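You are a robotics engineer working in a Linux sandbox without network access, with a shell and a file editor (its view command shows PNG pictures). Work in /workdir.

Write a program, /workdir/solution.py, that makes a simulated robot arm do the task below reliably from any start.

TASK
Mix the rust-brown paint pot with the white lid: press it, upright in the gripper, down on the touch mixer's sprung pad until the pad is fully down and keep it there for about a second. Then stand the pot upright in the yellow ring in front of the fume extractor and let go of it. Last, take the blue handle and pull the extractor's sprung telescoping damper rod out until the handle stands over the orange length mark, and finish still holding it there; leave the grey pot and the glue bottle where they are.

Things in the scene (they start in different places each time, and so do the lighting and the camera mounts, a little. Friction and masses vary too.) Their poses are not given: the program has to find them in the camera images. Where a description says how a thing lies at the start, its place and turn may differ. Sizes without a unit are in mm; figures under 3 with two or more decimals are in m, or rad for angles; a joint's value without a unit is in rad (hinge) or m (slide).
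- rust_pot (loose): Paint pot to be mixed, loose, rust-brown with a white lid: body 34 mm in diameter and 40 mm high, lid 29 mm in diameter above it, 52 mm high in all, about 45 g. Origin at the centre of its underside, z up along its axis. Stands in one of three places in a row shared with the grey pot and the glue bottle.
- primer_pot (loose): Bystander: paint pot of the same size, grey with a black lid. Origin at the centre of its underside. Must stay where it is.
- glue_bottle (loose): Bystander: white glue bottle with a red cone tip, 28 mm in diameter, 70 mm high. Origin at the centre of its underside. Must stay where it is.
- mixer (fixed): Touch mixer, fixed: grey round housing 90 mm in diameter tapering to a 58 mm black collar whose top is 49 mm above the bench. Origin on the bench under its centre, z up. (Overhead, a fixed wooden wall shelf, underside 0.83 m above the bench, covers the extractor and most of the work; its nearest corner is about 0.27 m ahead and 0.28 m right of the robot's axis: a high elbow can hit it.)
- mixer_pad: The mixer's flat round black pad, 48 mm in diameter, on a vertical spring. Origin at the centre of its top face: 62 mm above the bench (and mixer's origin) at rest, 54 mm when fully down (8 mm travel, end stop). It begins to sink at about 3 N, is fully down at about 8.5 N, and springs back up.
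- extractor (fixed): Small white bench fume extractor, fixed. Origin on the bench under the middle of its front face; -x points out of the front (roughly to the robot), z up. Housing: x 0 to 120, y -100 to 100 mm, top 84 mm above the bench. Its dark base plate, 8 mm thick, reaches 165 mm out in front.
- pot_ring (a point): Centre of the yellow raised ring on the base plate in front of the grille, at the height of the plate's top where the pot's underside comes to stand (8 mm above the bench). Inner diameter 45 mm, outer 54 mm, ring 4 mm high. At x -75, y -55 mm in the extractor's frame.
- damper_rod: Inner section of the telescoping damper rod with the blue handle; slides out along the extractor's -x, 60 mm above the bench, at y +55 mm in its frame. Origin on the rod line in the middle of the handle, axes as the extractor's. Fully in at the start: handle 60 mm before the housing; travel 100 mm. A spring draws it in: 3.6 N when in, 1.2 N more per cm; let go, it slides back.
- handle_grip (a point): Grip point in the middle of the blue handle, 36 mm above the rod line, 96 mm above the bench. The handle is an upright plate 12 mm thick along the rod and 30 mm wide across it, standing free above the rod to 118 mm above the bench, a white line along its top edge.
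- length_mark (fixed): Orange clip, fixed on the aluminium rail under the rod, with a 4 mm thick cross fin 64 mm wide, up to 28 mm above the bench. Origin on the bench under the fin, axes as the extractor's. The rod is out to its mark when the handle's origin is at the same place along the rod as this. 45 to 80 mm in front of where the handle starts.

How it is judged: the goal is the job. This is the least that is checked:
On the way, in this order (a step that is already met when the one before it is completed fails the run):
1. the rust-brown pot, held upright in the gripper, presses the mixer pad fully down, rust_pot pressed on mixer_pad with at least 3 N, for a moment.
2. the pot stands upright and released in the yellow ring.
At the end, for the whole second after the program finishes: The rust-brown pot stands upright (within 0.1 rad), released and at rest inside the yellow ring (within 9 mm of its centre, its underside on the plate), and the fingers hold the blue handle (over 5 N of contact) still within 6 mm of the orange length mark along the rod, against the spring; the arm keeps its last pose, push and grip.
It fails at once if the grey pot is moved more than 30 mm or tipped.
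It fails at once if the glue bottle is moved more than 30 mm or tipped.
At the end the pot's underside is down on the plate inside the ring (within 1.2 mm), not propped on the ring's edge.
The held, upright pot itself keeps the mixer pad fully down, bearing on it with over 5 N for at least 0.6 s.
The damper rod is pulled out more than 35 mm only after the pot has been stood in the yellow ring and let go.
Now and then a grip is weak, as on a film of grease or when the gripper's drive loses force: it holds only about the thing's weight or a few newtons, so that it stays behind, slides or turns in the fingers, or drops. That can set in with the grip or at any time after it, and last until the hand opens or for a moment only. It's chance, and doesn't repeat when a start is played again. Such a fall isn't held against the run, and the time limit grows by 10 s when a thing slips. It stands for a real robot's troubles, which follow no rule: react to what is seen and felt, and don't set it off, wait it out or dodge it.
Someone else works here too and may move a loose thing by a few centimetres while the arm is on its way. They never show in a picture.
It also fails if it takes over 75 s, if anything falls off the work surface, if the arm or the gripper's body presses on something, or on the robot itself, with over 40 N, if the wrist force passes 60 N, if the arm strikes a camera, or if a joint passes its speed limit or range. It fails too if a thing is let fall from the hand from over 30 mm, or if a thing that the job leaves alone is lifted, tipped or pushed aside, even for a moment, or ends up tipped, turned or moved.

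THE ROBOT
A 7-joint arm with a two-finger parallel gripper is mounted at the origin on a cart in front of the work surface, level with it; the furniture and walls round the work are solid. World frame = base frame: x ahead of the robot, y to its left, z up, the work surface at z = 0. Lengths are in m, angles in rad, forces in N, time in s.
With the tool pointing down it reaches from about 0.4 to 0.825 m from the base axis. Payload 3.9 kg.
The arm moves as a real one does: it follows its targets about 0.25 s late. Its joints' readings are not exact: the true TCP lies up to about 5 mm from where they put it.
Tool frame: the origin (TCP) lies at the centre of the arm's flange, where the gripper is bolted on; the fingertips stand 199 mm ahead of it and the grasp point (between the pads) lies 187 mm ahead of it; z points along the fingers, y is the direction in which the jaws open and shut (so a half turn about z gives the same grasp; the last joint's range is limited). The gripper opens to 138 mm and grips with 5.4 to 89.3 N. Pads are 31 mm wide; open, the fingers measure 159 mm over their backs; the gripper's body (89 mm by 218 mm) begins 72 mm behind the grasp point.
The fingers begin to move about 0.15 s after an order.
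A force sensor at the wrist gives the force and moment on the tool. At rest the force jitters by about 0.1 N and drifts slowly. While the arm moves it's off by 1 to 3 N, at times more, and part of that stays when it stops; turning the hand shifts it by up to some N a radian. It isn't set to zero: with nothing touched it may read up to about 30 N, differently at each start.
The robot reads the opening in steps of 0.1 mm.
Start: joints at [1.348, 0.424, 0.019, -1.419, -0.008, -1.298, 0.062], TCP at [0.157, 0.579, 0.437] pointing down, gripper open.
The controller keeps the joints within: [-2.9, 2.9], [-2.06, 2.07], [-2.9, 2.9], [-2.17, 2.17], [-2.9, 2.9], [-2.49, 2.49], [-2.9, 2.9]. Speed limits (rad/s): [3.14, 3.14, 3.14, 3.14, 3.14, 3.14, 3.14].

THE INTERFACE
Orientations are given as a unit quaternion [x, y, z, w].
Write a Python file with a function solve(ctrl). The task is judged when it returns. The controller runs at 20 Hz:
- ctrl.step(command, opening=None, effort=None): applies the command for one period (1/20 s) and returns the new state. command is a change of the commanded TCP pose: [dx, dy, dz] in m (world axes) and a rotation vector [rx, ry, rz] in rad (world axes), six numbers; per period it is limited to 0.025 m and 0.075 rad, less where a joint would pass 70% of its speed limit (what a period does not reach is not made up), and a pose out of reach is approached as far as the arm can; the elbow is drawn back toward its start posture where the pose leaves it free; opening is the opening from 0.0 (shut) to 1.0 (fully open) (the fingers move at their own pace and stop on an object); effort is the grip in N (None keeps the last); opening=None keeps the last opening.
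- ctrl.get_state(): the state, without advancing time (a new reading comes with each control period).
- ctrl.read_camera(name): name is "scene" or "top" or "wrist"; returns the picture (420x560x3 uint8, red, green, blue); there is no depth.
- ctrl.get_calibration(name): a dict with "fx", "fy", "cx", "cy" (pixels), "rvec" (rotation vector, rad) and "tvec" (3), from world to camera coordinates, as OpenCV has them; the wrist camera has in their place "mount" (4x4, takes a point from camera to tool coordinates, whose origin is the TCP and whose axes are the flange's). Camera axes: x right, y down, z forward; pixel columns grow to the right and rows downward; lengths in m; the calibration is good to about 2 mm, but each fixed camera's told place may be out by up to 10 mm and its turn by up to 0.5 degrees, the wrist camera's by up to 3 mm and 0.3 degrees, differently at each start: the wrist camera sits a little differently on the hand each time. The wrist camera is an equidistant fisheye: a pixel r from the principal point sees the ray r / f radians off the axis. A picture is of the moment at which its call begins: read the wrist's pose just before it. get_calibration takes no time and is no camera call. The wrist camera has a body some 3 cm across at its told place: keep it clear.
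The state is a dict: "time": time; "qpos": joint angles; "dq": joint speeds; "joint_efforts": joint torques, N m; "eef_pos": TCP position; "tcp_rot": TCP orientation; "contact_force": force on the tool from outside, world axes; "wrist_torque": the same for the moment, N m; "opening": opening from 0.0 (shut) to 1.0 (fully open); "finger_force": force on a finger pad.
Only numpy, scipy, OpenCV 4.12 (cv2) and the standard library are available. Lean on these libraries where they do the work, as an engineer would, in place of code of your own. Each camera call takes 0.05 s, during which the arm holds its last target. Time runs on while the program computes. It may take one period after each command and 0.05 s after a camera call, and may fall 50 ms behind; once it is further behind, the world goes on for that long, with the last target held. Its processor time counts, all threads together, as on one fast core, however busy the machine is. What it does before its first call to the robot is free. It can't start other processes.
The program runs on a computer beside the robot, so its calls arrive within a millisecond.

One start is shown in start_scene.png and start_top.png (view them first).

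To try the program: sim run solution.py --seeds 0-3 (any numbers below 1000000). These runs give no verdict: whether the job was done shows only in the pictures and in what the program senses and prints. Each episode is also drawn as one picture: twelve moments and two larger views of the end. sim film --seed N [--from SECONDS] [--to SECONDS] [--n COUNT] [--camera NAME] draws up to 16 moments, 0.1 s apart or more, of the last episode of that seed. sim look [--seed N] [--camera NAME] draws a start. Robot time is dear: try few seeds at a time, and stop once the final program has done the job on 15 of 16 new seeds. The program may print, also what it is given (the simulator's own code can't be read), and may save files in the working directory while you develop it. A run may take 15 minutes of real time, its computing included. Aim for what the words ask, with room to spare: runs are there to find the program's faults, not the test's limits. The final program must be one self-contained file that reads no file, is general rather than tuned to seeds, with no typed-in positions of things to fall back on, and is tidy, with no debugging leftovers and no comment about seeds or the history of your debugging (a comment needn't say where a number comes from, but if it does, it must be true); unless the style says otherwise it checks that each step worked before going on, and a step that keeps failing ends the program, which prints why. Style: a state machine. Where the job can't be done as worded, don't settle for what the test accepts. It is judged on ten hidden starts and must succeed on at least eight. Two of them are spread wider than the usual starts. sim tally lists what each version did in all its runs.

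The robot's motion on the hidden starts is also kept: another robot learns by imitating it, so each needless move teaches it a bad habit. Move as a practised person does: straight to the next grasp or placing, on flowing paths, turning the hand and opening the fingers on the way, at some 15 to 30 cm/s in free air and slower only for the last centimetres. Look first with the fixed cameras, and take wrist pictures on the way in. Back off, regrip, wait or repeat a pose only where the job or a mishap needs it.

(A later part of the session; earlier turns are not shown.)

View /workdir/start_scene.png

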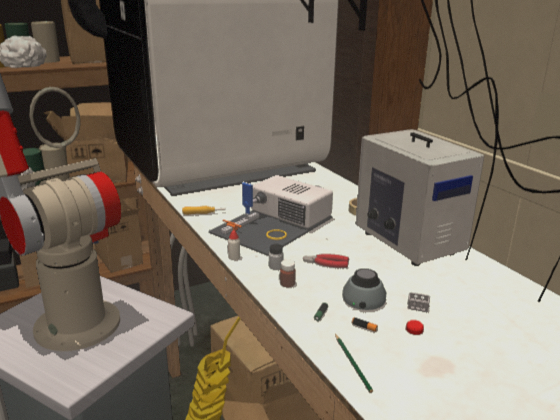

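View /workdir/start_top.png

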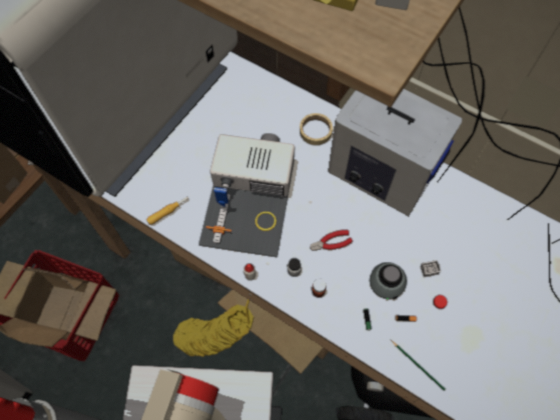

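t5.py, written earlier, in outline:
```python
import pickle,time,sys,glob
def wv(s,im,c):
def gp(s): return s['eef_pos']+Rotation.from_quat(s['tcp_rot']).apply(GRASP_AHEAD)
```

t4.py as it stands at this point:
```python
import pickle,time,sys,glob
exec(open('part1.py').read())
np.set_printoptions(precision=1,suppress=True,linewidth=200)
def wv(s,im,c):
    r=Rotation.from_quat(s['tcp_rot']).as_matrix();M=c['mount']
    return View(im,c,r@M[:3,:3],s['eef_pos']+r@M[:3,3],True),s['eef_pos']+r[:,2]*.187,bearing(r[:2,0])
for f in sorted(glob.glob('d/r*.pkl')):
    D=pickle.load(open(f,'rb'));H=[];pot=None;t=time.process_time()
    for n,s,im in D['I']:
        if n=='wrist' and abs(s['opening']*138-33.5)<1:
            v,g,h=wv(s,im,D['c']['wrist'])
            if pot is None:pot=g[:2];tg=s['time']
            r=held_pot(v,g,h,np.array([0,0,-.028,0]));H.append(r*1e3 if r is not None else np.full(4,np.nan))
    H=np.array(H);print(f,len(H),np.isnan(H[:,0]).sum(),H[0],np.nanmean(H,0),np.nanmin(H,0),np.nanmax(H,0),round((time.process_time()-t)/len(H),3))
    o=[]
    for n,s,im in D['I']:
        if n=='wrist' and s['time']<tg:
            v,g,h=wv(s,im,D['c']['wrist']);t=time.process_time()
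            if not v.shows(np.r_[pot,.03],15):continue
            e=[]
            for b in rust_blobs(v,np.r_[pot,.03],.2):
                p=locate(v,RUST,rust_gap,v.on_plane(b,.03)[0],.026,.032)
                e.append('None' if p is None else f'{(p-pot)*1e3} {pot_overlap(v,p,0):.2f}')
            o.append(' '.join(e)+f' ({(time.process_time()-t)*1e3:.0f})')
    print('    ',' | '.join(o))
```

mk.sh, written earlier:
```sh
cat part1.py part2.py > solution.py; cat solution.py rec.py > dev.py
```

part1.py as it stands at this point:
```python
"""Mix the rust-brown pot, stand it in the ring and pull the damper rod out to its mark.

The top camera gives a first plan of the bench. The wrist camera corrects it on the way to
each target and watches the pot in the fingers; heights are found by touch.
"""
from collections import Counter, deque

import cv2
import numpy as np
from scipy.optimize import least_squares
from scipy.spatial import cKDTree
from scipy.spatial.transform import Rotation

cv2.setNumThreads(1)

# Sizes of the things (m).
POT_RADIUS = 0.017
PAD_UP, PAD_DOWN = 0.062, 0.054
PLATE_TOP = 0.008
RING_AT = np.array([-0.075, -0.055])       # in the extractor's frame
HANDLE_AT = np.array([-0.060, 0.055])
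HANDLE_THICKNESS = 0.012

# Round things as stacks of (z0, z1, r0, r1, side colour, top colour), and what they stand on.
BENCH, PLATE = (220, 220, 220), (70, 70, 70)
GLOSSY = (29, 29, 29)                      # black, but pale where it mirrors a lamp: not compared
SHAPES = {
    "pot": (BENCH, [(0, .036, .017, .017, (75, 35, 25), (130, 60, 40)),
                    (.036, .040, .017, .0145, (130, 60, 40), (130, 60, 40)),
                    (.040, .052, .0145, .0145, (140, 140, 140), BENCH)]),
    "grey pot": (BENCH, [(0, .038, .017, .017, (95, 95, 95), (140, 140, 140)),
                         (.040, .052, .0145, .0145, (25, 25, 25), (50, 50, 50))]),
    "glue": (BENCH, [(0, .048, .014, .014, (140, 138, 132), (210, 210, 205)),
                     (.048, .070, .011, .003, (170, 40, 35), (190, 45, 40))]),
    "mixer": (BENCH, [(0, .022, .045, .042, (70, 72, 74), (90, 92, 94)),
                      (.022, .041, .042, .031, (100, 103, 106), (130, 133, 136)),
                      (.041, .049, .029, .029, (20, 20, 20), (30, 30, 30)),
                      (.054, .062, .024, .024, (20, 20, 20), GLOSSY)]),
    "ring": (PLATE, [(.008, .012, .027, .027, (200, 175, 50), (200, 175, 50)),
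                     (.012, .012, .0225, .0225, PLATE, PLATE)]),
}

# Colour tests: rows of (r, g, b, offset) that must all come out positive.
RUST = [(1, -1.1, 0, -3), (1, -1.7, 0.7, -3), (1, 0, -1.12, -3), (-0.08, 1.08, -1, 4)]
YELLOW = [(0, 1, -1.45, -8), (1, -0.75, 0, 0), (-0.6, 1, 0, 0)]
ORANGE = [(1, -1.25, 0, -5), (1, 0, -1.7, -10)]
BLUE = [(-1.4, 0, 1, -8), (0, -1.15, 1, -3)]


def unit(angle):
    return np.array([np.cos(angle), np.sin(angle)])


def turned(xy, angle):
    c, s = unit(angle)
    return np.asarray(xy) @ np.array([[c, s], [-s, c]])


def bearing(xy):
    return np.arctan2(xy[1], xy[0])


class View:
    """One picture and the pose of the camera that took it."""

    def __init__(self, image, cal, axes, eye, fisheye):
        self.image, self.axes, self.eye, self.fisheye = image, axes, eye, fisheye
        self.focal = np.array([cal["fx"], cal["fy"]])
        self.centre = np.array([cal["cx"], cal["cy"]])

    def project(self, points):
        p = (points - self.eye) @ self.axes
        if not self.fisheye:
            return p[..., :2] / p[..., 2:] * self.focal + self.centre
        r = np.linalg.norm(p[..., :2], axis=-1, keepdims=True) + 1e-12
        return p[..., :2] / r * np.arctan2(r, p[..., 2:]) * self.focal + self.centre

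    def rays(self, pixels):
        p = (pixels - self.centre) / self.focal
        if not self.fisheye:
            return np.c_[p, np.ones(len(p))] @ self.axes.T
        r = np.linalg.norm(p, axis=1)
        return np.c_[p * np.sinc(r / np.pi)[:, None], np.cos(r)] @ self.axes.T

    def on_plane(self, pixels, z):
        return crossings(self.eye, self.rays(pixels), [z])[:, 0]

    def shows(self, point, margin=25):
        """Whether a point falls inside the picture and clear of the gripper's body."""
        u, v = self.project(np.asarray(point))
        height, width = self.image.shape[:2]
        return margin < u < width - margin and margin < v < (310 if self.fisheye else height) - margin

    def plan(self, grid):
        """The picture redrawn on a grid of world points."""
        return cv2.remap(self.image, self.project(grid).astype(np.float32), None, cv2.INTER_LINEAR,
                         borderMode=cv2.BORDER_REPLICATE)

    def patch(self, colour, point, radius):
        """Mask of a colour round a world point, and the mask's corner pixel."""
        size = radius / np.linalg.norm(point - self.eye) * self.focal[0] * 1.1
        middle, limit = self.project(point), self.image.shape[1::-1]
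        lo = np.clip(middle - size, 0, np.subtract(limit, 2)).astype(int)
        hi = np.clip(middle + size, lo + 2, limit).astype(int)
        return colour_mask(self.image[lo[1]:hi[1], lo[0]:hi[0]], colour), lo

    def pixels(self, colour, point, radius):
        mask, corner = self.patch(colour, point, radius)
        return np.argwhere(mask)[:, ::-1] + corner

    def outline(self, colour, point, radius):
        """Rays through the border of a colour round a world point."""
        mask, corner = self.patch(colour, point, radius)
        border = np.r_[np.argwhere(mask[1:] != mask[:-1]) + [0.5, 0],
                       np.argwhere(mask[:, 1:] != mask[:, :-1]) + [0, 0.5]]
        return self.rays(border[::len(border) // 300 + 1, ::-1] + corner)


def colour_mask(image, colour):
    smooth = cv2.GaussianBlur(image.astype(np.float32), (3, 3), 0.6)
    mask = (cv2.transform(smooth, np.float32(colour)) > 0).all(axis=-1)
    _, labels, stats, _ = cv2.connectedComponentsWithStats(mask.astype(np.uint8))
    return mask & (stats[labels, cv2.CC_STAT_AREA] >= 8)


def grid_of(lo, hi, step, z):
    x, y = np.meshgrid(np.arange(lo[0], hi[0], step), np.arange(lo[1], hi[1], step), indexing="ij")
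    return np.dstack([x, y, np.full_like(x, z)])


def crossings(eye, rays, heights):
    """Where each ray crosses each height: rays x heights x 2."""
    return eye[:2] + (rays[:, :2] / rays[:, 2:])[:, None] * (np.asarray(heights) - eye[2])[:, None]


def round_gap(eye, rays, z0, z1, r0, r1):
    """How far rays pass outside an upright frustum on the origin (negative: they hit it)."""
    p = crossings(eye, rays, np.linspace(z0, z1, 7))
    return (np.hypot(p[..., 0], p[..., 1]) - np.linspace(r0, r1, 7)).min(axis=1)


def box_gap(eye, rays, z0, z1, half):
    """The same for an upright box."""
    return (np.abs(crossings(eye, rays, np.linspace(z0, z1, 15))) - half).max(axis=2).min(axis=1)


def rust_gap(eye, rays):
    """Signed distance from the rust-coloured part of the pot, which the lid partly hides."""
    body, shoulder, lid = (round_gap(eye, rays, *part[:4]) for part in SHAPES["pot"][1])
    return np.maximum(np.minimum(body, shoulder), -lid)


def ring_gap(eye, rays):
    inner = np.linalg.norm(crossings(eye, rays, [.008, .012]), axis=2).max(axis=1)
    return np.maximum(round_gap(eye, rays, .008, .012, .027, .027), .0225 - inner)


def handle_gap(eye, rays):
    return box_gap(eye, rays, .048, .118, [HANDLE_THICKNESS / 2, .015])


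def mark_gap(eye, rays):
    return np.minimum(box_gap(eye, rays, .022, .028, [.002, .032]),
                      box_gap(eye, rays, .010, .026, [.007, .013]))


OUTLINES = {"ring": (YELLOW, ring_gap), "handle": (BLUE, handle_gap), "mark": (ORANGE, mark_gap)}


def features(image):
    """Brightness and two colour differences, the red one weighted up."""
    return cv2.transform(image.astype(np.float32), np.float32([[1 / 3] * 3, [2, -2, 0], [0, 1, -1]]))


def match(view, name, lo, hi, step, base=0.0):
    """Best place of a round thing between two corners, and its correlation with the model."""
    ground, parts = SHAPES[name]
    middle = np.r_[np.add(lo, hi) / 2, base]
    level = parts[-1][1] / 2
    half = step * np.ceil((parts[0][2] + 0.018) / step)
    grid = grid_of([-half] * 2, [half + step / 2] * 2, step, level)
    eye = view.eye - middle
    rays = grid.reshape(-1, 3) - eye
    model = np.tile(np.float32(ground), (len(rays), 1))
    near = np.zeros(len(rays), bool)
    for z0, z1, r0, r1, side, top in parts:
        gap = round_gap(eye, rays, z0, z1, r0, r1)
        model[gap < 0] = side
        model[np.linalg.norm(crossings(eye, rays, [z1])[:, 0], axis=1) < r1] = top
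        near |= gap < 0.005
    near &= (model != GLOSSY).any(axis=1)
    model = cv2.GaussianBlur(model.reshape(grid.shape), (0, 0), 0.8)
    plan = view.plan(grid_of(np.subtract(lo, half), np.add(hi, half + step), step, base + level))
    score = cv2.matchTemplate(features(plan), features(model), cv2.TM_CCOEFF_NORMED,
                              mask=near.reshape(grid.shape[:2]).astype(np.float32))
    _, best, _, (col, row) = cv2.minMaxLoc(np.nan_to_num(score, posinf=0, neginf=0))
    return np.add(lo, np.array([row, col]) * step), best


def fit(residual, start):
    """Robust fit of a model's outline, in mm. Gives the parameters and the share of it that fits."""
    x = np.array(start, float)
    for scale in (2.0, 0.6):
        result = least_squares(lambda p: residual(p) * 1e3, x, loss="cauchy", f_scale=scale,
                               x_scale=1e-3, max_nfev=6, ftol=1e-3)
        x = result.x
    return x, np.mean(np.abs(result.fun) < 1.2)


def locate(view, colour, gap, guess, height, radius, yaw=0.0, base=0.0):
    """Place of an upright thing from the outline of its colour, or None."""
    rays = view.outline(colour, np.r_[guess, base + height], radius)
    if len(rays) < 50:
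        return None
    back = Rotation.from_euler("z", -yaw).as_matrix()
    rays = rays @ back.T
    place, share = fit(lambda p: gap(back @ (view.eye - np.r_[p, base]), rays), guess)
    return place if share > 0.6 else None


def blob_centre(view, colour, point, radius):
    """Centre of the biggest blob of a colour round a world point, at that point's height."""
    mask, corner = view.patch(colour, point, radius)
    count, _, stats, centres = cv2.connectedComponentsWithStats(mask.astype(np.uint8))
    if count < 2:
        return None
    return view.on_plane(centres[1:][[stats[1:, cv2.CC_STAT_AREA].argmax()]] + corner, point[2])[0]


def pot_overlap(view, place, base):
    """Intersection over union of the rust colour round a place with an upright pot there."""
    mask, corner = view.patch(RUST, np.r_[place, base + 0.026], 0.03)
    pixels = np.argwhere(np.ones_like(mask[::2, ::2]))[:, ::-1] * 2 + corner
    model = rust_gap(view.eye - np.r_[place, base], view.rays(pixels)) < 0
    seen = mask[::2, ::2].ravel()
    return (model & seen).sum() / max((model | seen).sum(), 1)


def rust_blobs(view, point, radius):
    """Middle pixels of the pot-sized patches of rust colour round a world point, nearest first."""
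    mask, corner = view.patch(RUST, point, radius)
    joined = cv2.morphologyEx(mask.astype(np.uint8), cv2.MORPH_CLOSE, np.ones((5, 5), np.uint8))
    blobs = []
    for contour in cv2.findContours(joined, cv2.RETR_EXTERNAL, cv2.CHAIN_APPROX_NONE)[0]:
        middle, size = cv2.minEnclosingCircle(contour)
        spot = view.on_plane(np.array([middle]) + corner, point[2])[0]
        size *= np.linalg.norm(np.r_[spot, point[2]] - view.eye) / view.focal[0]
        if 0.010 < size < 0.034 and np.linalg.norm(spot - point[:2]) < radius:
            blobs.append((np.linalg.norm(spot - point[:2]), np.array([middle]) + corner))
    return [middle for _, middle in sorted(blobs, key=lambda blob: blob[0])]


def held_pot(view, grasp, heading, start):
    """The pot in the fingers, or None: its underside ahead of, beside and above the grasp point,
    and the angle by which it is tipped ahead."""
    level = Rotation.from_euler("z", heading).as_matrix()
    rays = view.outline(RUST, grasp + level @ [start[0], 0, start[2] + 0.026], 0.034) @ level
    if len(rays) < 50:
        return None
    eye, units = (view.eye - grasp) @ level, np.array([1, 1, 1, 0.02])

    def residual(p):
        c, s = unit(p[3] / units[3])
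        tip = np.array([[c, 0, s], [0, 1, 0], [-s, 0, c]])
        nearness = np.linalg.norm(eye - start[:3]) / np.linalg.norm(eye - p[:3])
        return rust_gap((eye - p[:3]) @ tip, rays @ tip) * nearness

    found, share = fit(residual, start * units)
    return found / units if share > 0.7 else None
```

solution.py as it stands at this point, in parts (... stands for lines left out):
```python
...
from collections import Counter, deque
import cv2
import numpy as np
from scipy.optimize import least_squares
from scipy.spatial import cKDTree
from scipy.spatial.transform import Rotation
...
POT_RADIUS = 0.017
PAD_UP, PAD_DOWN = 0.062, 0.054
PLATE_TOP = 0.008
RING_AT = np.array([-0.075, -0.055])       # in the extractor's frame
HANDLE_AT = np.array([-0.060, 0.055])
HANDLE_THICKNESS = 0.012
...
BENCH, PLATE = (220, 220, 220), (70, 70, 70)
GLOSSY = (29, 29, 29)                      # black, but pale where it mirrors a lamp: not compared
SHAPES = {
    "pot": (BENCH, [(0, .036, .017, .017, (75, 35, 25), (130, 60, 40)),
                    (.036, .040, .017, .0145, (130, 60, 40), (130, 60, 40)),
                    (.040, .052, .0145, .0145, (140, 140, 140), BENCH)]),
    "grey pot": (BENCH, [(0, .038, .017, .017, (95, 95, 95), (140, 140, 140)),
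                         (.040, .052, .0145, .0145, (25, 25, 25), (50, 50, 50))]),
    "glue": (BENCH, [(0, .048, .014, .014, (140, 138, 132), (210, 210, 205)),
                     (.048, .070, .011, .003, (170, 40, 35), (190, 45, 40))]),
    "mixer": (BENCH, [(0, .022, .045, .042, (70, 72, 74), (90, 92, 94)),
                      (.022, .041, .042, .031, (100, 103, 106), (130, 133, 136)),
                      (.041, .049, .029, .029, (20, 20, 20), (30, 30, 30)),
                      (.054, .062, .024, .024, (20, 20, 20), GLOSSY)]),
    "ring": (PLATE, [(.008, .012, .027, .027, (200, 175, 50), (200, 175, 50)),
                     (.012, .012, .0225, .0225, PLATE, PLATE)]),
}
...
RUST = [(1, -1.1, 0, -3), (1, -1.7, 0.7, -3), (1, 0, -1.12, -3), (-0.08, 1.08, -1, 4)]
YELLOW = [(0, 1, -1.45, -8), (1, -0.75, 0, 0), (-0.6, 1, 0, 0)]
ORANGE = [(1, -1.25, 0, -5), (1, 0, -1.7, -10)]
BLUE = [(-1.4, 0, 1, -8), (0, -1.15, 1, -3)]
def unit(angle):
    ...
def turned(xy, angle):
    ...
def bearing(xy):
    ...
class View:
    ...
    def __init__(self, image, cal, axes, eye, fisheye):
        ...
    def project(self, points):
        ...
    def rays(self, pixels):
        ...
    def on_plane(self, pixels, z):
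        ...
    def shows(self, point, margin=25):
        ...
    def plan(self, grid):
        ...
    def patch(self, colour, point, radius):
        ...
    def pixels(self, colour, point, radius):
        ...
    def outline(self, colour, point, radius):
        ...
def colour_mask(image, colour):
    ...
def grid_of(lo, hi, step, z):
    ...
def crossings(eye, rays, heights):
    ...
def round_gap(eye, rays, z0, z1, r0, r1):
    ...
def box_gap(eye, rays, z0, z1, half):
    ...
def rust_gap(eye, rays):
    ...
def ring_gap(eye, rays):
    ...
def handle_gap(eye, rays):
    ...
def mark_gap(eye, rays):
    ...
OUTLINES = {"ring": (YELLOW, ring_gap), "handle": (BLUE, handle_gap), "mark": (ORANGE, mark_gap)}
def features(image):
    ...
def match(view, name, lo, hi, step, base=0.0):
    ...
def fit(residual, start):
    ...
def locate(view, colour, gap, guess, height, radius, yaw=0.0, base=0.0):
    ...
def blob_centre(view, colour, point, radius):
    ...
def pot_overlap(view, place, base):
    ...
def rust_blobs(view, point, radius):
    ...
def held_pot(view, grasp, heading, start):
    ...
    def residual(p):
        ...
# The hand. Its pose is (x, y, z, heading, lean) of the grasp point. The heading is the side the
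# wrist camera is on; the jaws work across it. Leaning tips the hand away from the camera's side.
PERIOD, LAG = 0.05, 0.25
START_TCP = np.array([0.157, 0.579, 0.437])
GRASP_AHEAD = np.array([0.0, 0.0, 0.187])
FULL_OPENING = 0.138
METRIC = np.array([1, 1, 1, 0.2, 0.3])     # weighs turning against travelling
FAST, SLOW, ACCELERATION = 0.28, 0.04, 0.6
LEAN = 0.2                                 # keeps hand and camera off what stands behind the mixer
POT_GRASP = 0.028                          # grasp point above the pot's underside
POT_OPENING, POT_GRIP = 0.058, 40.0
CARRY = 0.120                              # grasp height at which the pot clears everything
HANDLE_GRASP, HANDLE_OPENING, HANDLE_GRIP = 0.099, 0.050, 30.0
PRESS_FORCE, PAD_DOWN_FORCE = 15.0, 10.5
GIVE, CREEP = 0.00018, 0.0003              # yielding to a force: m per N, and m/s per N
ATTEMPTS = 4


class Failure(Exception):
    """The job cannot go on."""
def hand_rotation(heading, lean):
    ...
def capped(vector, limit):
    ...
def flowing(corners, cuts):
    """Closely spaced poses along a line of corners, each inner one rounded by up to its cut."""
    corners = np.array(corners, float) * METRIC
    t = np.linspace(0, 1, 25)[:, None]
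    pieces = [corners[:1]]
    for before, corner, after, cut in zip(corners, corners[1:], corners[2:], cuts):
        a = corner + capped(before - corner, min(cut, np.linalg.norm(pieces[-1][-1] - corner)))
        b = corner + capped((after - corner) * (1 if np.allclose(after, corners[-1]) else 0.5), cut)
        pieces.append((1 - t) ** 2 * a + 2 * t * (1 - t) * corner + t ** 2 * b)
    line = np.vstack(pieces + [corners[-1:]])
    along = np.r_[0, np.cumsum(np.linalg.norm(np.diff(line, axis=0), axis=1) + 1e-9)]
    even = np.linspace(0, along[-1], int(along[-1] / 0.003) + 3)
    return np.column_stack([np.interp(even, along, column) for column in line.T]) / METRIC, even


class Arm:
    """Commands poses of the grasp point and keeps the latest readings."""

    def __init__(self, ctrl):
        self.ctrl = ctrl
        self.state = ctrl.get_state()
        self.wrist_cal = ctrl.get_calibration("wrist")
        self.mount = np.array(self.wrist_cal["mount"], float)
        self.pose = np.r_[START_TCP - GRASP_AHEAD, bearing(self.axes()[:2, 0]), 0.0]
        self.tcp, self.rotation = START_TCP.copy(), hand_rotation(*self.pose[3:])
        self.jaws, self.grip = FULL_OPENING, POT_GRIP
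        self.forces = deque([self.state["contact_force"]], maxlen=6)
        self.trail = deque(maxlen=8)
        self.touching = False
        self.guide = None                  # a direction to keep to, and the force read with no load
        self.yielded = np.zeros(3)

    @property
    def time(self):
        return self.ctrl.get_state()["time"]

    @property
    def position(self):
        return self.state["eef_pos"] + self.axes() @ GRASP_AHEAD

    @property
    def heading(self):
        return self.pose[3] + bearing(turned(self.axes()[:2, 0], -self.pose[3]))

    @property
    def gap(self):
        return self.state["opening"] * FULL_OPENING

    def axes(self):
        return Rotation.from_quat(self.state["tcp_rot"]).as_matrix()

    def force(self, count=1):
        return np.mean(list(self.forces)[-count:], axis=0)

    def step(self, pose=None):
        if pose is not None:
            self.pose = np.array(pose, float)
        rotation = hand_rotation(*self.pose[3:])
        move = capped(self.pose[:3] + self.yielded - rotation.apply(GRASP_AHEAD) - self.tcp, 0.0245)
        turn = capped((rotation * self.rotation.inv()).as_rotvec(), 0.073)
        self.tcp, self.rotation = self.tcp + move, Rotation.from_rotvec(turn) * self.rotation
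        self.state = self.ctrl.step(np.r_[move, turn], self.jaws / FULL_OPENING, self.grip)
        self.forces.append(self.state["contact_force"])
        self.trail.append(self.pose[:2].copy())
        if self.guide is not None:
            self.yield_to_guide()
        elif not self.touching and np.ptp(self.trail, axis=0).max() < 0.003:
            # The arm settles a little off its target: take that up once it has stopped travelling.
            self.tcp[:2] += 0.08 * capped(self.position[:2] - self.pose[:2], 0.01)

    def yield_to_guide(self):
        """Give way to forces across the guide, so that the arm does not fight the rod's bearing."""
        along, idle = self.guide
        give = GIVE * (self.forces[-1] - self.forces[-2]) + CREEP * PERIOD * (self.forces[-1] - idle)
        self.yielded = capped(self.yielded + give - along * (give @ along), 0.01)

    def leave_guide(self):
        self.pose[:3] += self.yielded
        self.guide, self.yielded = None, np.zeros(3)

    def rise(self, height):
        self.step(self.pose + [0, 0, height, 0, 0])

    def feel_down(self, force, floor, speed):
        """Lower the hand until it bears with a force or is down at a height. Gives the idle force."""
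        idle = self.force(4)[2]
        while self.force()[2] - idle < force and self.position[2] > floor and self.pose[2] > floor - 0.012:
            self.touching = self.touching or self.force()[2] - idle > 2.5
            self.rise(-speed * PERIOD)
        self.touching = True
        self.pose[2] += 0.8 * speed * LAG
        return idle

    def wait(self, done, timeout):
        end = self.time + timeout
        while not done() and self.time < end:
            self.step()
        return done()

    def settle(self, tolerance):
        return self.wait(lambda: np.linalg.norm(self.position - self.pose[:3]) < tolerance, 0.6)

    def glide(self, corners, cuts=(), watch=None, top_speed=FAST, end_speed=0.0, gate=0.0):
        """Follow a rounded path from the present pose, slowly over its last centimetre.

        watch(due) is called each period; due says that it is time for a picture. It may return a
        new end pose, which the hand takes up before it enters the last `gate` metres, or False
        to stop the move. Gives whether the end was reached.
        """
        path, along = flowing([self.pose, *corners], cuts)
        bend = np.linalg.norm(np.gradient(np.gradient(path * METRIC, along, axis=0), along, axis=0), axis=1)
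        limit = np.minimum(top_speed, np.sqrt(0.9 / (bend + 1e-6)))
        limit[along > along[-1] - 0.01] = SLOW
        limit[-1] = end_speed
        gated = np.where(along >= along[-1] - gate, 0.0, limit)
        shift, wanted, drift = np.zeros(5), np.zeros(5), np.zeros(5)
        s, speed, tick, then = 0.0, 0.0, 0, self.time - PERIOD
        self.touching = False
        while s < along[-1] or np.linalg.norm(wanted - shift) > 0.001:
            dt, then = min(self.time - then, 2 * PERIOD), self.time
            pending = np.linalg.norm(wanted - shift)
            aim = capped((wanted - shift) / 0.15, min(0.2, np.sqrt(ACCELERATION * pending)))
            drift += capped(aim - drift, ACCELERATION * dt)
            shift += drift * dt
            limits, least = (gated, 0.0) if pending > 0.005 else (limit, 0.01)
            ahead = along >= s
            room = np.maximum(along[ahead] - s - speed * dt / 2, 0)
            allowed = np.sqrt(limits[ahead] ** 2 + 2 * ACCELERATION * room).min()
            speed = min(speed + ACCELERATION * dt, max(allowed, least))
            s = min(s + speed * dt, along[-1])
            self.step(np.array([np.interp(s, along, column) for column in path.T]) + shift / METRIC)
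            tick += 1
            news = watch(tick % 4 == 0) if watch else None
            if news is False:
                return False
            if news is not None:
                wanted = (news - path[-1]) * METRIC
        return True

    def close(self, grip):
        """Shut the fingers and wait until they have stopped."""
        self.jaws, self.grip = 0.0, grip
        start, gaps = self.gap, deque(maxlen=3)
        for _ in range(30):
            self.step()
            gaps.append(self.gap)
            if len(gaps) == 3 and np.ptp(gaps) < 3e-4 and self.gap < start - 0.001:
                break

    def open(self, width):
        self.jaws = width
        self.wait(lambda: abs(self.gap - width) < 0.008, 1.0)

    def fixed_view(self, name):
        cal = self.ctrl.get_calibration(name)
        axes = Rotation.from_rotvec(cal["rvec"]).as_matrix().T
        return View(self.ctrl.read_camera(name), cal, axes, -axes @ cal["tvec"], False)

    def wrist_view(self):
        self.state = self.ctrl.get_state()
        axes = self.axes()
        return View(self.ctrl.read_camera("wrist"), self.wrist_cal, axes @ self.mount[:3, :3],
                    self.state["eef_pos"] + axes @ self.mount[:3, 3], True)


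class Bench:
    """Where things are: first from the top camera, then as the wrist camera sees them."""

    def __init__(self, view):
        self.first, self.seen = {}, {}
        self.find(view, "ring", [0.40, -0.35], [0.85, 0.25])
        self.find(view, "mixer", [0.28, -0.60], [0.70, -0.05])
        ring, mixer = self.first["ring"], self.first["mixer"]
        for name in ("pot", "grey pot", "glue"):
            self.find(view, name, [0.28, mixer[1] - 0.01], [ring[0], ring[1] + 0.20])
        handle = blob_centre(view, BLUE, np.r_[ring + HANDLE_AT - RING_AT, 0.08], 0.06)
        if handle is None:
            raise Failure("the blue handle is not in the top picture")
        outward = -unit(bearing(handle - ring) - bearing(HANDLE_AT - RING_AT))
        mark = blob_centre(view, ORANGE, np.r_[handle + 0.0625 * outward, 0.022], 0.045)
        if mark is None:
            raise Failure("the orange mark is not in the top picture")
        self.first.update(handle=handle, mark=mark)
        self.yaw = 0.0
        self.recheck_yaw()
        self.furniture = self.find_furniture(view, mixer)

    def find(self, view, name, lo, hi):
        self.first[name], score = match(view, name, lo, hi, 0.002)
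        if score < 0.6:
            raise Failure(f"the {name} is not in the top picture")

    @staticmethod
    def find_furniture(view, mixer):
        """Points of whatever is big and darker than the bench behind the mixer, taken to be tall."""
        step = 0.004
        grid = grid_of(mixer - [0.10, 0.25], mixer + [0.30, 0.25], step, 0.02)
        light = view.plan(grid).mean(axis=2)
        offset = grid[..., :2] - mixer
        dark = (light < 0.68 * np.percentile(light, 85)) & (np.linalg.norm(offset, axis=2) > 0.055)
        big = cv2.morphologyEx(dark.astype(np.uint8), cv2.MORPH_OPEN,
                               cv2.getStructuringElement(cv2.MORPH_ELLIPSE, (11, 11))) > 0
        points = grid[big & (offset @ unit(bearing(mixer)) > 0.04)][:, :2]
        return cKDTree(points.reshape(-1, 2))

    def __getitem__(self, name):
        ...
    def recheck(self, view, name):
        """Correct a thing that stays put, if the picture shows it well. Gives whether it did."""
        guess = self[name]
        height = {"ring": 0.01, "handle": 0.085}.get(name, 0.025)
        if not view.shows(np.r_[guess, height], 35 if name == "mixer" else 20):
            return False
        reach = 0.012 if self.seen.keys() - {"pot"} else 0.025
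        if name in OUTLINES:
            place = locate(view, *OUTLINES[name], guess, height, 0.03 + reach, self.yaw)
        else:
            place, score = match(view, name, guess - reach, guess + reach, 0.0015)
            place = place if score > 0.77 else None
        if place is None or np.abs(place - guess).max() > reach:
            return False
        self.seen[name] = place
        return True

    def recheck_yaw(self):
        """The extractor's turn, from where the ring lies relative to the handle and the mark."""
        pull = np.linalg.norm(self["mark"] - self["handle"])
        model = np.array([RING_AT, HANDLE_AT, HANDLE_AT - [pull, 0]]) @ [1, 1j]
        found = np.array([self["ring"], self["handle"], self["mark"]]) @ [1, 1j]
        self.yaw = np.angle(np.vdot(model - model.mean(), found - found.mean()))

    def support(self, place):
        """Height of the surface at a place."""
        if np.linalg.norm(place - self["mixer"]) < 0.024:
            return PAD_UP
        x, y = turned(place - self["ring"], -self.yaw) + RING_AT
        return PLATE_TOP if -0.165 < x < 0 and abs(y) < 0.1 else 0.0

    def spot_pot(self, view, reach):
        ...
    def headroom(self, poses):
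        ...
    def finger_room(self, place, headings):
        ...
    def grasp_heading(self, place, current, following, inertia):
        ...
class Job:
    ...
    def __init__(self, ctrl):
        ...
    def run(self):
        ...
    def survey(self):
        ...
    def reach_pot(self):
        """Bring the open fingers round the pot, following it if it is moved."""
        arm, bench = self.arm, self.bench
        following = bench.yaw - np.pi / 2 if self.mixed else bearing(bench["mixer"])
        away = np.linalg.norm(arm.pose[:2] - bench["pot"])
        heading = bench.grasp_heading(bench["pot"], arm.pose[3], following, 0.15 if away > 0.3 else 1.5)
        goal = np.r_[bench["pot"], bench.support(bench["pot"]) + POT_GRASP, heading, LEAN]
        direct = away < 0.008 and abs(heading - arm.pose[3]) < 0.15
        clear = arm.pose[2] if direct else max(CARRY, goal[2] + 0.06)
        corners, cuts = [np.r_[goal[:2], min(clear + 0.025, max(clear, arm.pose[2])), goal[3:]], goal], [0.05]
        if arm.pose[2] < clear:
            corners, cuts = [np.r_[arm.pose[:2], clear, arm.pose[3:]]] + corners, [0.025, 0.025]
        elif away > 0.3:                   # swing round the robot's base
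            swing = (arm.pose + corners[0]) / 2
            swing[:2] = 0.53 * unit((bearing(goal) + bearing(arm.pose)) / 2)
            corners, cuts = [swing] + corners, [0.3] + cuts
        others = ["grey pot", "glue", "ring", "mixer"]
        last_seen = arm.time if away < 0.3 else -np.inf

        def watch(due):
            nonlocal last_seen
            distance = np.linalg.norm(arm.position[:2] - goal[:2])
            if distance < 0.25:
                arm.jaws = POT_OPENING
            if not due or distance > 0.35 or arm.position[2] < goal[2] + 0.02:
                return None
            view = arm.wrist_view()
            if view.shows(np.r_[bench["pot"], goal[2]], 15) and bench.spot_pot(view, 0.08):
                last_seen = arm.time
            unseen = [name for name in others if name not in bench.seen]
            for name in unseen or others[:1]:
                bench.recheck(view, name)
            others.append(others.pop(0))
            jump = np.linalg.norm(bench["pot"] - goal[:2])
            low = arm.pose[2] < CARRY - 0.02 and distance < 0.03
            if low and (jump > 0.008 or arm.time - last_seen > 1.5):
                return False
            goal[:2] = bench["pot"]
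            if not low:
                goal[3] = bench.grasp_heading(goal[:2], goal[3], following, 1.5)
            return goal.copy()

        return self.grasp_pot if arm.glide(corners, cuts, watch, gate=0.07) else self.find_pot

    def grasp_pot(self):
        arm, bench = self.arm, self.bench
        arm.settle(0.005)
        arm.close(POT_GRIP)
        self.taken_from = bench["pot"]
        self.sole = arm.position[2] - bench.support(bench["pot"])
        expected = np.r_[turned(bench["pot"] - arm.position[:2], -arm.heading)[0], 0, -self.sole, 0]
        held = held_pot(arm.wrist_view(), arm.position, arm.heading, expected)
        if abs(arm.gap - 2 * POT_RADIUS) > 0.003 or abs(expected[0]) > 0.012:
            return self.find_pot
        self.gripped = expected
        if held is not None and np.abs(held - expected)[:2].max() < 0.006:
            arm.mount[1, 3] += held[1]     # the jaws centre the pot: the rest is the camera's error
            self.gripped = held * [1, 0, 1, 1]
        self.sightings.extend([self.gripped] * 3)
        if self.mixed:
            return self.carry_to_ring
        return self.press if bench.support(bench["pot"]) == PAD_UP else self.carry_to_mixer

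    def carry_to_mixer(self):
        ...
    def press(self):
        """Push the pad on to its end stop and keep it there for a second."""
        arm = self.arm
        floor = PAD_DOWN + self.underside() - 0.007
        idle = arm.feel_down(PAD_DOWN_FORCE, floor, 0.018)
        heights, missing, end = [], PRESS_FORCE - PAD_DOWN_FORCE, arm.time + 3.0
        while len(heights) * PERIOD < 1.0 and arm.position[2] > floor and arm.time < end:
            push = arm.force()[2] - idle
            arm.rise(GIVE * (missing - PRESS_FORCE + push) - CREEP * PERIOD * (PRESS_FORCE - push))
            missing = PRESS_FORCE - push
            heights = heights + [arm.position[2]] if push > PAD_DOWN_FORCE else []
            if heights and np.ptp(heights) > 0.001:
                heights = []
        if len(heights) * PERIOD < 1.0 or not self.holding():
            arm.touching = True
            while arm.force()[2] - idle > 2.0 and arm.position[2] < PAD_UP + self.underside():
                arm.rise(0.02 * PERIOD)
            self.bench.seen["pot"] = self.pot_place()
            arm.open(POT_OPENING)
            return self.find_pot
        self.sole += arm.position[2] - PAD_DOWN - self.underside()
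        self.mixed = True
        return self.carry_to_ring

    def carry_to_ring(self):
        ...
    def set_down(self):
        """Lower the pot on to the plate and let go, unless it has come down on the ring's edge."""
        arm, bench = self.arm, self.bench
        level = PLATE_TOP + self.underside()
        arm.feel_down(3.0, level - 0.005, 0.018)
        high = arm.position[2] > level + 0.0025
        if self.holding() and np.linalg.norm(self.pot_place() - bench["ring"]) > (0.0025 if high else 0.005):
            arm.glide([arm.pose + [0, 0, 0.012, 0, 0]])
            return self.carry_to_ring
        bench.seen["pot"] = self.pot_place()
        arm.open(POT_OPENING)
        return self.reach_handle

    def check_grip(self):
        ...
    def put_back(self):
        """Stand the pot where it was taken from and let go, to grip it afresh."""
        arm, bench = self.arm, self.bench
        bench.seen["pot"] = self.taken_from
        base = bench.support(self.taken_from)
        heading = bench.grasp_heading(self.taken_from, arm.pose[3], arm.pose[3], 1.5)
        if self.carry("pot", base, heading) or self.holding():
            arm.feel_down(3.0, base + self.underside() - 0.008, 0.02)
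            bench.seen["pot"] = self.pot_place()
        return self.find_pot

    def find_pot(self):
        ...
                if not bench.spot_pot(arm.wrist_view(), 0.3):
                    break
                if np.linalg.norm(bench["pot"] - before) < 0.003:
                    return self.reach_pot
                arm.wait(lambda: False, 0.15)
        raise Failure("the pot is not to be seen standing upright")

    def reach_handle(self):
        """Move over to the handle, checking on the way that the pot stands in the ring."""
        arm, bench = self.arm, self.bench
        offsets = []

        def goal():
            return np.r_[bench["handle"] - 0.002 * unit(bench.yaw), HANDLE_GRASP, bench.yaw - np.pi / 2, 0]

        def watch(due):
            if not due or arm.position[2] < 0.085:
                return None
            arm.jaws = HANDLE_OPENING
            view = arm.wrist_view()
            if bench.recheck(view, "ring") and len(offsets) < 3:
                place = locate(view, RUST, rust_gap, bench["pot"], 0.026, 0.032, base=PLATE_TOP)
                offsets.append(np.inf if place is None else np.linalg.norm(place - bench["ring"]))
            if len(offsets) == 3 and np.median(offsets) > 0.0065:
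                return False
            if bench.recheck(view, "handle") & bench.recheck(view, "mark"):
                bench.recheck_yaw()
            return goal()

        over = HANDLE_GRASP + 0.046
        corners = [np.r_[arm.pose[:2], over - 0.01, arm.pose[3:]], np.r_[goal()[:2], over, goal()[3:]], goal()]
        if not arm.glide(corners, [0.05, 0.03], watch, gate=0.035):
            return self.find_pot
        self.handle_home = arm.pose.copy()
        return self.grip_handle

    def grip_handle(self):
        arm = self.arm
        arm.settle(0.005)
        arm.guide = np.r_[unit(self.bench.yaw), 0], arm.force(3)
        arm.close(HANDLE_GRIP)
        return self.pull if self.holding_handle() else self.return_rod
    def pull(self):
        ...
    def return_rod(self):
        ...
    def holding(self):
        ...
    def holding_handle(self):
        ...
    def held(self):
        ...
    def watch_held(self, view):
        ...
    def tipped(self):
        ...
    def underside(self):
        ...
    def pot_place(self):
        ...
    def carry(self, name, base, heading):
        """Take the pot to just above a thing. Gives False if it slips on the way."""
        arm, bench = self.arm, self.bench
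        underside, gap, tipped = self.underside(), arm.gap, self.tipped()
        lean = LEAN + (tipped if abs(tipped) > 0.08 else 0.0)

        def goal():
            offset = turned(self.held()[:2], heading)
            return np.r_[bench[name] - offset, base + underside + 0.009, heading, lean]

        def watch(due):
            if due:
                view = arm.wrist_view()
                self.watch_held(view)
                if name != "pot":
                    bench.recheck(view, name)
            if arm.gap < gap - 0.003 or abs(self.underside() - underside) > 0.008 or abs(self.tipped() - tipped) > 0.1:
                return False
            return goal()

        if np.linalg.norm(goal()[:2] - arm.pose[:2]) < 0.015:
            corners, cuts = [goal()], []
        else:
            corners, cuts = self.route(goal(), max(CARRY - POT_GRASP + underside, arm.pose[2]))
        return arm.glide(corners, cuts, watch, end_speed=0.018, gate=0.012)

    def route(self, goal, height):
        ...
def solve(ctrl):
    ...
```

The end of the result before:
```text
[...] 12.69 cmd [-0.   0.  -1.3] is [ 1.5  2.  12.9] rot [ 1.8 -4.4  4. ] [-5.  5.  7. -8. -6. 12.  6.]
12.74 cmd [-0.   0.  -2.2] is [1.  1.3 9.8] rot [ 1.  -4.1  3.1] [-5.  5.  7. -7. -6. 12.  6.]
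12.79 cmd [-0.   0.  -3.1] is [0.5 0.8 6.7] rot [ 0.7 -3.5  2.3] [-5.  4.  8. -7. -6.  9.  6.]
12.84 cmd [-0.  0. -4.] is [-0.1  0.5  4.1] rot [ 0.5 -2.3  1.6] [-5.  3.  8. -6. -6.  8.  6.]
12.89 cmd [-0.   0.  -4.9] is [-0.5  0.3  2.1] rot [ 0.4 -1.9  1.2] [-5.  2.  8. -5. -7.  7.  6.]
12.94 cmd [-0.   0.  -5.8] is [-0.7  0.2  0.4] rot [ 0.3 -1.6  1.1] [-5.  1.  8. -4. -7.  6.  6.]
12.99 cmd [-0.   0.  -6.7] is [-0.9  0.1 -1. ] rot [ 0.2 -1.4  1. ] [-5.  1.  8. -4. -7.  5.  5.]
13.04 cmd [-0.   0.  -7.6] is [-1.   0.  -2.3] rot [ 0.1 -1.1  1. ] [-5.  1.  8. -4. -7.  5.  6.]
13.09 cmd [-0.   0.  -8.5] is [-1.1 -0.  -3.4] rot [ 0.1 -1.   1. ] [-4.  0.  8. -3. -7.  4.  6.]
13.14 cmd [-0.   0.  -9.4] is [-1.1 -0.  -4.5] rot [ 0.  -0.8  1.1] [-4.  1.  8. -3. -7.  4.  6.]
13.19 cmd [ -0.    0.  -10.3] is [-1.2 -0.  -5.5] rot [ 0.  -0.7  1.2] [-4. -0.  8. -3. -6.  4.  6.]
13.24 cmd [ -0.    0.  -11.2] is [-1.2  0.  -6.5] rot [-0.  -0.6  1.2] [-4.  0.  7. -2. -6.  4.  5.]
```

```bash
cd /workdir; cat > t7.py <<'E'
from t5 import *
from scipy.signal import lfilter
R_=[]
for f in sorted(glob.glob('d/s*.pkl')):
    D=pickle.load(open(f,'rb'));S=D['S'];t=np.array([x[0]['time'] for x in S]);tcp=START_TCP+np.cumsum([x[1][:3] for x in S],0)
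    g=np.array([p+hand_rotation(*x[3][3:]).apply(GRASP_AHEAD) for p,x in zip(tcp,S)]);m=np.array([gp(x[0]) for x in S])
    k=np.round((t-t[0])/.05).astype(int);n=k[-1]+1;idx=np.searchsorted(k,np.arange(n),side='right')-1
    M=np.column_stack([np.interp(np.arange(n),k,m[:,i]) for i in range(3)])
    free=np.array([S[i][4] not in('press','pull','grip_handle') for i in idx]);free[:15]=0
    R_.append((g[idx],M,free,np.array([S[i][4] for i in idx])))
N=14
A=np.concatenate([np.stack([np.roll(g,j,0)-g for j in range(1,N)],-1)[fr] for g,M,fr,_ in R_]).reshape(-1,N-1);b=np.concatenate([(M-g)[fr] for g,M,fr,_ in R_]).ravel()
from scipy.optimize import nnls
w=nnls(A,b)[0];print(np.round(w*100),w.sum(),(w*np.arange(1,N)).sum(),np.std(A@w-b)*1e3)
def model(g,d,a): 
    x=np.r_[np.repeat(g[:1],d,0),g[:len(g)-d]];return lfilter([a],[1,a-1],x-g[0],axis=0)+g[0]
for d in(2,3,4):
  for a in(.25,.3,.35,.4,.5,.6,.7):
    print(d,a,np.round(np.std(np.concatenate([(model(g,d,a)-M)[fr] for g,M,fr,_ in R_]),0)*1e3,1),end=' | ')
  print()
import sys
for d,a in((3,.35),(3,.4),(2,.3)):
 for al in (0,.1,.2,.4,1):
  E=[]
  for g,M,fr,st in R_:
    dist=M-model(g,d,a);c=lfilter([0,al],[1,al-1],dist,axis=0);res=(dist-model(c,d,a))[:,:2]
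    e=np.linalg.norm(M[:,:2]-model(c,d,a)[:,:2]-g[:,:2],axis=1)
    m1=((st=='reach_pot')&(M[:,2]<.08))|(st=='grasp_pot');m2=((st=='carry_to_ring')&(M[:,2]<.05))|(st=='set_down')
    E+=[e[m1].max(),e[m2&(M[:,2]<.044)].max()]
  print(d,a,al,np.array(E)*1e3)
E
python3 t7.py
```

```text
[ 6.  9. 16. 17. 17. 12. 10.  7.  4.  2.  0.  0.  0.] 0.9971006904041053 4.78833009149603 3.3816647959079393
2 0.25 [2.9 5.2 2.5] | 2 0.3 [2.9 5.1 4. ] | 2 0.35 [3.6 7.1 5.3] | 2 0.4 [4.4 9.2 6.4] | 2 0.5 [ 5.7 12.3  8.1] | 2 0.6 [ 6.7 14.5  9.2] | 2 0.7 [ 7.4 16.2 10.1] | 
3 0.25 [ 4.8 10.1  2.8] | 3 0.3 [3.2 6.4 2. ] | 3 0.35 [2.6 4.6 2.6] | 3 0.4 [2.6 4.5 3.5] | 3 0.5 [3.3 6.3 5. ] | 3 0.6 [4.  8.2 6. ] | 3 0.7 [4.6 9.7 6.8] | 
4 0.25 [ 7.5 16.6  5.6] | 4 0.3 [ 5.6 12.3  3.9] | 4 0.35 [4.4 9.3 3. ] | 4 0.4 [3.6 7.3 2.6] | 4 0.5 [2.7 5.  2.8] | 4 0.6 [2.6 4.5 3.4] | 4 0.7 [2.7 4.8 4. ] | 
3 0.35 0 [ 3.5 11.5  9.3  7.8  7.4  3.1  6.4  5.7]
3 0.35 0.1 [3.9 8.  6.7 6.3 4.5 3.5 3.3 3.5]
3 0.35 0.2 [4.8 7.1 6.4 5.1 4.5 2.8 3.4 2.8]
3 0.35 0.4 [4.7 6.4 5.7 4.2 4.1 2.6 3.2 2.4]
3 0.35 1 [4.2 5.6 4.8 3.4 3.4 2.6 2.8 2. ]
3 0.4 0 [ 3.5 11.5  9.3  7.8  7.4  3.1  6.4  5.7]
3 0.4 0.1 [3.7 6.7 8.9 5.  7.8 2.8 6.4 2.2]
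3 0.4 0.2 [4.1 6.4 7.7 4.5 6.9 2.7 5.3 2.2]
3 0.4 0.4 [4.2 6.  6.2 3.9 5.5 2.6 4.  2.2]
3 0.4 1 [3.8 5.2 4.5 3.2 3.4 2.5 3.1 2. ]
2 0.3 0 [ 3.5 11.5  9.3  7.8  7.4  3.1  6.4  5.7]
2 0.3 0.1 [3.5 6.7 9.  5.2 7.9 2.9 6.4 2.4]
2 0.3 0.2 [4.1 6.5 6.9 4.7 6.2 2.8 4.5 2.5]
2 0.3 0.4 [4.2 6.  5.4 4.  4.1 2.6 3.1 2.2]
2 0.3 1 [3.4 5.1 4.4 3.2 3.1 2.5 2.5 1.9]
```

```bash
cd /workdir; cat > ed.py <<'E'
class Ed:
    def __init__(s,f): s.f=f;s.s=open(f).read()
    def sub(s,a,b,new):
        i=s.s.index(a);j=s.s.index(b,i);s.s=s.s[:i]+new+s.s[j:];s.w()
    def rep(s,a,b):
        assert s.s.count(a)==1,(a,s.s.count(a));s.s=s.s.replace(a,b);s.w()
    def w(s): open(s.f,'w').write(s.s)
E
python3 - <<'E'
from ed import Ed
e=Ed('part2.py')
e.rep('''        self.trail = deque(maxlen=8)
''','''        self.sent = deque([self.pose[:2]] * 4, maxlen=4)
        self.expected = self.pose[:2].copy()
        self.stray = np.zeros(2)           # how far the hand runs off its commands, sideways
''')
e.sub("        rotation = hand_rotation(*self.pose[3:])\n        move","    def yield_to_guide",'''        rotation = hand_rotation(*self.pose[3:])
        target = self.pose[:3] + self.yielded - np.r_[self.stray, 0]
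        move = capped(target - rotation.apply(GRASP_AHEAD) - self.tcp, 0.0245)
        turn = capped((rotation * self.rotation.inv()).as_rotvec(), 0.073)
        self.tcp, self.rotation = self.tcp + move, Rotation.from_rotvec(turn) * self.rotation
        self.state = self.ctrl.step(np.r_[move, turn], self.jaws / FULL_OPENING, self.grip)
        self.forces.append(self.state["contact_force"])
        self.follow_lag()
        if self.guide is not None:
            self.yield_to_guide()
        elif not self.touching:
            self.stray = capped(0.7 * self.stray + 0.3 * (self.position[:2] - self.expected), 0.03)

    def follow_lag(self):
        """Where the commands should have brought the hand by now: a delay, then a smooth approach."""
        periods = max(round((self.state["time"] - self.stepped) / PERIOD), 1)
        self.stepped = self.state["time"]
        for command in [self.sent[-1]] * (periods - 1) + [(self.tcp + self.rotation.apply(GRASP_AHEAD))[:2]]:
            self.sent.append(command)
            self.expected += 0.35 * (self.sent[0] - self.expected)

''')
e.rep('''        self.touching = False
        self.guide''','''        self.stepped = self.state["time"]
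        self.touching = False
        self.guide''')
e.sub("    def feel_down","    def wait(self",'''    def feel_down(self, force, floor):
        """Lower the hand until it bears with a force or is down at a height. Gives the idle force."""
        idle, push, speed = self.force(4)[2], 0.0, TOUCH
        while push < force and self.position[2] > floor and self.pose[2] > floor - 0.012:
            self.touching = self.touching or push > 2.5
            speed = TOUCH if push < 6.0 else TOUCH / 2
            self.rise(-speed * PERIOD)
            push = self.force()[2] - idle
        self.touching = True
        self.pose[2] += 0.8 * speed * LAG  # the command is this far ahead of the hand
        return idle

''')
e.rep("FAST, SLOW, ACCELERATION = 0.28, 0.04, 0.6","FAST, SLOW, TOUCH = 0.28, 0.04, 0.02       # m/s\nACCELERATION = 0.6")
e.rep("PAD_DOWN_FORCE, floor, 0.018)","PAD_DOWN_FORCE, floor)")
e.rep("level - 0.005, 0.018)","level - 0.005)")
e.rep("- 0.008, 0.02)","- 0.008)")
e.rep("end_speed=0.018, gate=0.012)","end_speed=TOUCH, gate=0.012)")
e.rep("PRESS_FORCE, PAD_DOWN_FORCE = 15.0","PRESS_FORCE, PAD_DOWN_FORCE = 16.0")
e.sub("        heights, missing, end","            heights = heights +",'''        heights, excess, end = [], 0.0, arm.time + 3.0
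        while len(heights) * PERIOD < 1.0 and arm.position[2] > floor and arm.time < end:
            push = arm.force()[2] - idle
            before, excess = excess, push - np.clip(push, PRESS_FORCE - 2, PRESS_FORCE + 2)
            arm.rise(GIVE * (excess - before) + 2 * CREEP * PERIOD * excess)
''')
e.rep('''        level = PLATE_TOP + self.underside()
''','''        level = PLATE_TOP + self.underside()
        arm.wait(lambda: np.linalg.norm(self.pot_place() - bench["ring"]) < 0.003, 0.8)
''')
e.rep("top_speed=FAST, end_speed=0.0, gate=0.0):","top_speed=FAST, end_speed=0.0, gate=0.0, gate_speed=0.14):")
e.rep('''        limit[along > along[-1] - 0.01] = SLOW
''','''        limit = np.where(along > along[-1] - gate, np.minimum(limit, gate_speed), limit)
        limit[along > along[-1] - 0.01] = SLOW
''')
e.rep("end_speed=TOUCH, gate=0.012)","end_speed=TOUCH, gate=0.03)")
e.rep("score > 0.77","score > 0.7")
e.rep('''        self.furniture = self.find_furniture(view, mixer)''','''        self.furniture = self.find_furniture(view)''')
e.rep('''    @staticmethod
    def find_furniture(view, mixer):''','''    def find_furniture(self, view):''')
e.rep('''        step = 0.004
        grid = grid_of(mixer - [0.10, 0.25], mixer + [0.30, 0.25], step, 0.02)''','''        mixer = self["mixer"]
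        grid = grid_of(mixer - [0.10, 0.25], mixer + [0.35, 0.25], 0.004, 0.02)''')
e.rep('''        big = cv2''','''        dark &= self.on_extractor(grid[..., :2])[..., 1] < -0.125
        big = cv2''')
e.rep('''    def support(self, place):''','''    def on_extractor(self, place):
        """A place in the extractor's frame."""
        return turned(place - self["ring"], -self.yaw) + RING_AT

    def support(self, place):''')
e.rep('''x, y = turned(place - self["ring"], -self.yaw) + RING_AT''','x, y = self.on_extractor(place)')
e.rep('''                arm.jaws = POT_OPENING
            if not due''','''                arm.jaws = POT_OPENING - np.clip(0.012 - room(), 0, 0.008)
            if not due''')
e.rep('''        def watch(due):
            nonlocal last_seen''','''        def room():
            return bench.finger_room(goal[:2], goal[3:4])[0]

        def watch(due):
            nonlocal last_seen''')
e.rep('''        return self.grasp_pot if arm.glide(corners, cuts, watch, gate=0.07) else self.find_pot''','''        arrived = arm.glide(corners, cuts, watch, gate=0.07, gate_speed=0.14 if room() > 0.018 else 0.08)
        return self.grasp_pot if arrived else self.find_pot''')
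e=Ed('part1.py')
e.rep('''        mask, corner = self.patch(colour, point, radius)
        border''','''        mask, corner = self.patch(colour, point, radius)
        mask = closed(mask)
        border''')
e.sub("    def pixels(","    def outline","")
e.rep("def grid_of",'''def closed(mask):
    """A mask with its slits and small holes filled."""
    return cv2.morphologyEx(mask.astype(np.uint8), cv2.MORPH_CLOSE, cv2.getStructuringElement(cv2.MORPH_ELLIPSE, (7, 7)))


def grid_of''')
e.rep('''    joined = cv2.morphologyEx(mask.astype(np.uint8), cv2.MORPH_CLOSE, np.ones((5, 5), np.uint8))
''','')
e.rep("findContours(joined,","findContours(closed(mask),")
e.rep('''    return box_gap(eye, rays, .048, .118, [HANDLE_THICKNESS / 2, .015])''','''    return np.minimum(box_gap(eye, rays, .048, .118, [HANDLE_THICKNESS / 2, .015]),
                      box_gap(eye, rays, .032, .048, [.004, .006]))''')
E
sh mk.sh; cat > t8.py <<'E'
from t5 import *
_fit=fit
def fit2(r,s):
    global sh;x,sh=_fit(r,s);return x,1
import t5;t5.fit=fit2
for f in sorted(glob.glob('d/s*.pkl')):
    D=pickle.load(open(f,'rb'));S=D['S'];a,b=span(D,'reach_handle');x=[x for x in S if x[4]=='grip_handle'][-1];h=gp(x[0])[:2];yaw=x[3][3]+np.pi/2;o=[]
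    m=gp(S[-1][0])[:2]
    for n,s,im in [x for x in D['I'] if a<x[1]['time']][-5:]:
        v=wv(s,im,D['c']['wrist']);p=locate(v,BLUE,handle_gap,h,.085,.042,yaw)
        if p is not None:o.append(f'H{(p-h)*1e3}{sh:.2f}')
        p=locate(v,ORANGE,mark_gap,m,.025,.042,yaw)
        if p is not None:o.append(f'M{(p-m)*1e3}{sh:.2f}')
    print(*o)
E
python3 t8.py;  OMP_NUM_THREADS=1 python3 t4.py | grep pkl
```

```text
H[-0.4  2.8]0.58 H[-1.9 -1.6]0.70 M[-1.4 -0.6]0.97 H[-2.2 -3.1]0.77 M[-1.3 -0.8]0.97 H[-36.6  -6.9]0.42 M[-1.1 -0.3]0.74 M[-0.6 -0.3]0.74
H[-2.  -0.1]0.79 M[-1.9  1.2]0.90 H[-1.9 -0.3]0.80 M[-2.1  1.2]0.96 H[-1.9 -0.1]0.81 M[-1.9  1.1]0.98 H[-41.8   5.5]0.82 M[-1.3  0.8]0.76 H[-42.1  14.5]0.41 M[-1.2  0.9]0.76
H[-2.5 -0.8]0.77 M[-1.8  1.7]0.98 H[-2.4 -1.1]0.75 M[-1.6  1.6]0.97 H[-2.4 -1. ]0.79 M[-1.7  1.4]0.98 M[-1.1  0.9]0.74 M[-1.4  1. ]0.80
H[0.5 1.3]0.66 M[-1.1 -2.5]0.76 H[-0.8 -2.7]0.69 M[-1.1 -2.2]0.91 H[-0.4 -1.2]0.68 M[-1.  -2.6]0.96 M[-0.4 -3.8]0.68 M[ 0.3 -2.9]0.73
d/r26752.pkl 23 2 [ -2.5  -0.3 -32.1  21.5] [ -2.4  -0.3 -32.2  16.3] [ -2.8  -0.6 -34.3   2.1] [ -2.   -0.2 -30.3  30.9] 0.014
d/r50641.pkl 18 0 [ -0.8  -1.2 -24.1  13.4] [ -0.5  -1.3 -23.7  10. ] [ -0.9  -1.5 -24.4  -7.8] [  0.5  -1.2 -20.8  22.7] 0.014
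d/r70402.pkl 20 3 [  2.2  -1.1 -28.5   7. ] [  2.3  -1.2 -28.1   6.8] [  1.8  -1.3 -28.9  -5.7] [  3.   -1.1 -26.4  23.8] 0.012
d/r71551.pkl 23 1 [  4.8  -1.3 -26.4   1.9] [  4.8  -1.3 -27.8   1.5] [  4.1  -1.8 -30.4 -33.5] [  5.7  -1.  -23.1  16.8] 0.014
d/r73488.pkl 17 0 [ -0.7  -0.5 -26.3   6.9] [ -0.6  -0.5 -25.8   7.4] [ -1.   -1.  -27.1  -4.8] [  0.1  -0.3 -21.6  17. ] 0.013
d/r96713.pkl 24 2 [ -0.6   1.8 -29.8   0.7] [ -0.8   1.5 -28.2  11.7] [ -1.3  -0.4 -30.   -6.4] [  0.3   1.8 -15.5  37. ] 0.014
d/r98008.pkl 21 0 [  0.1  -0.9 -30.2   5.9] [ -0.1  -0.9 -30.6  11. ] [ -0.7  -1.  -31.2  -3. ] [  0.5  -0.8 -29.9  25.5] 0.014
```

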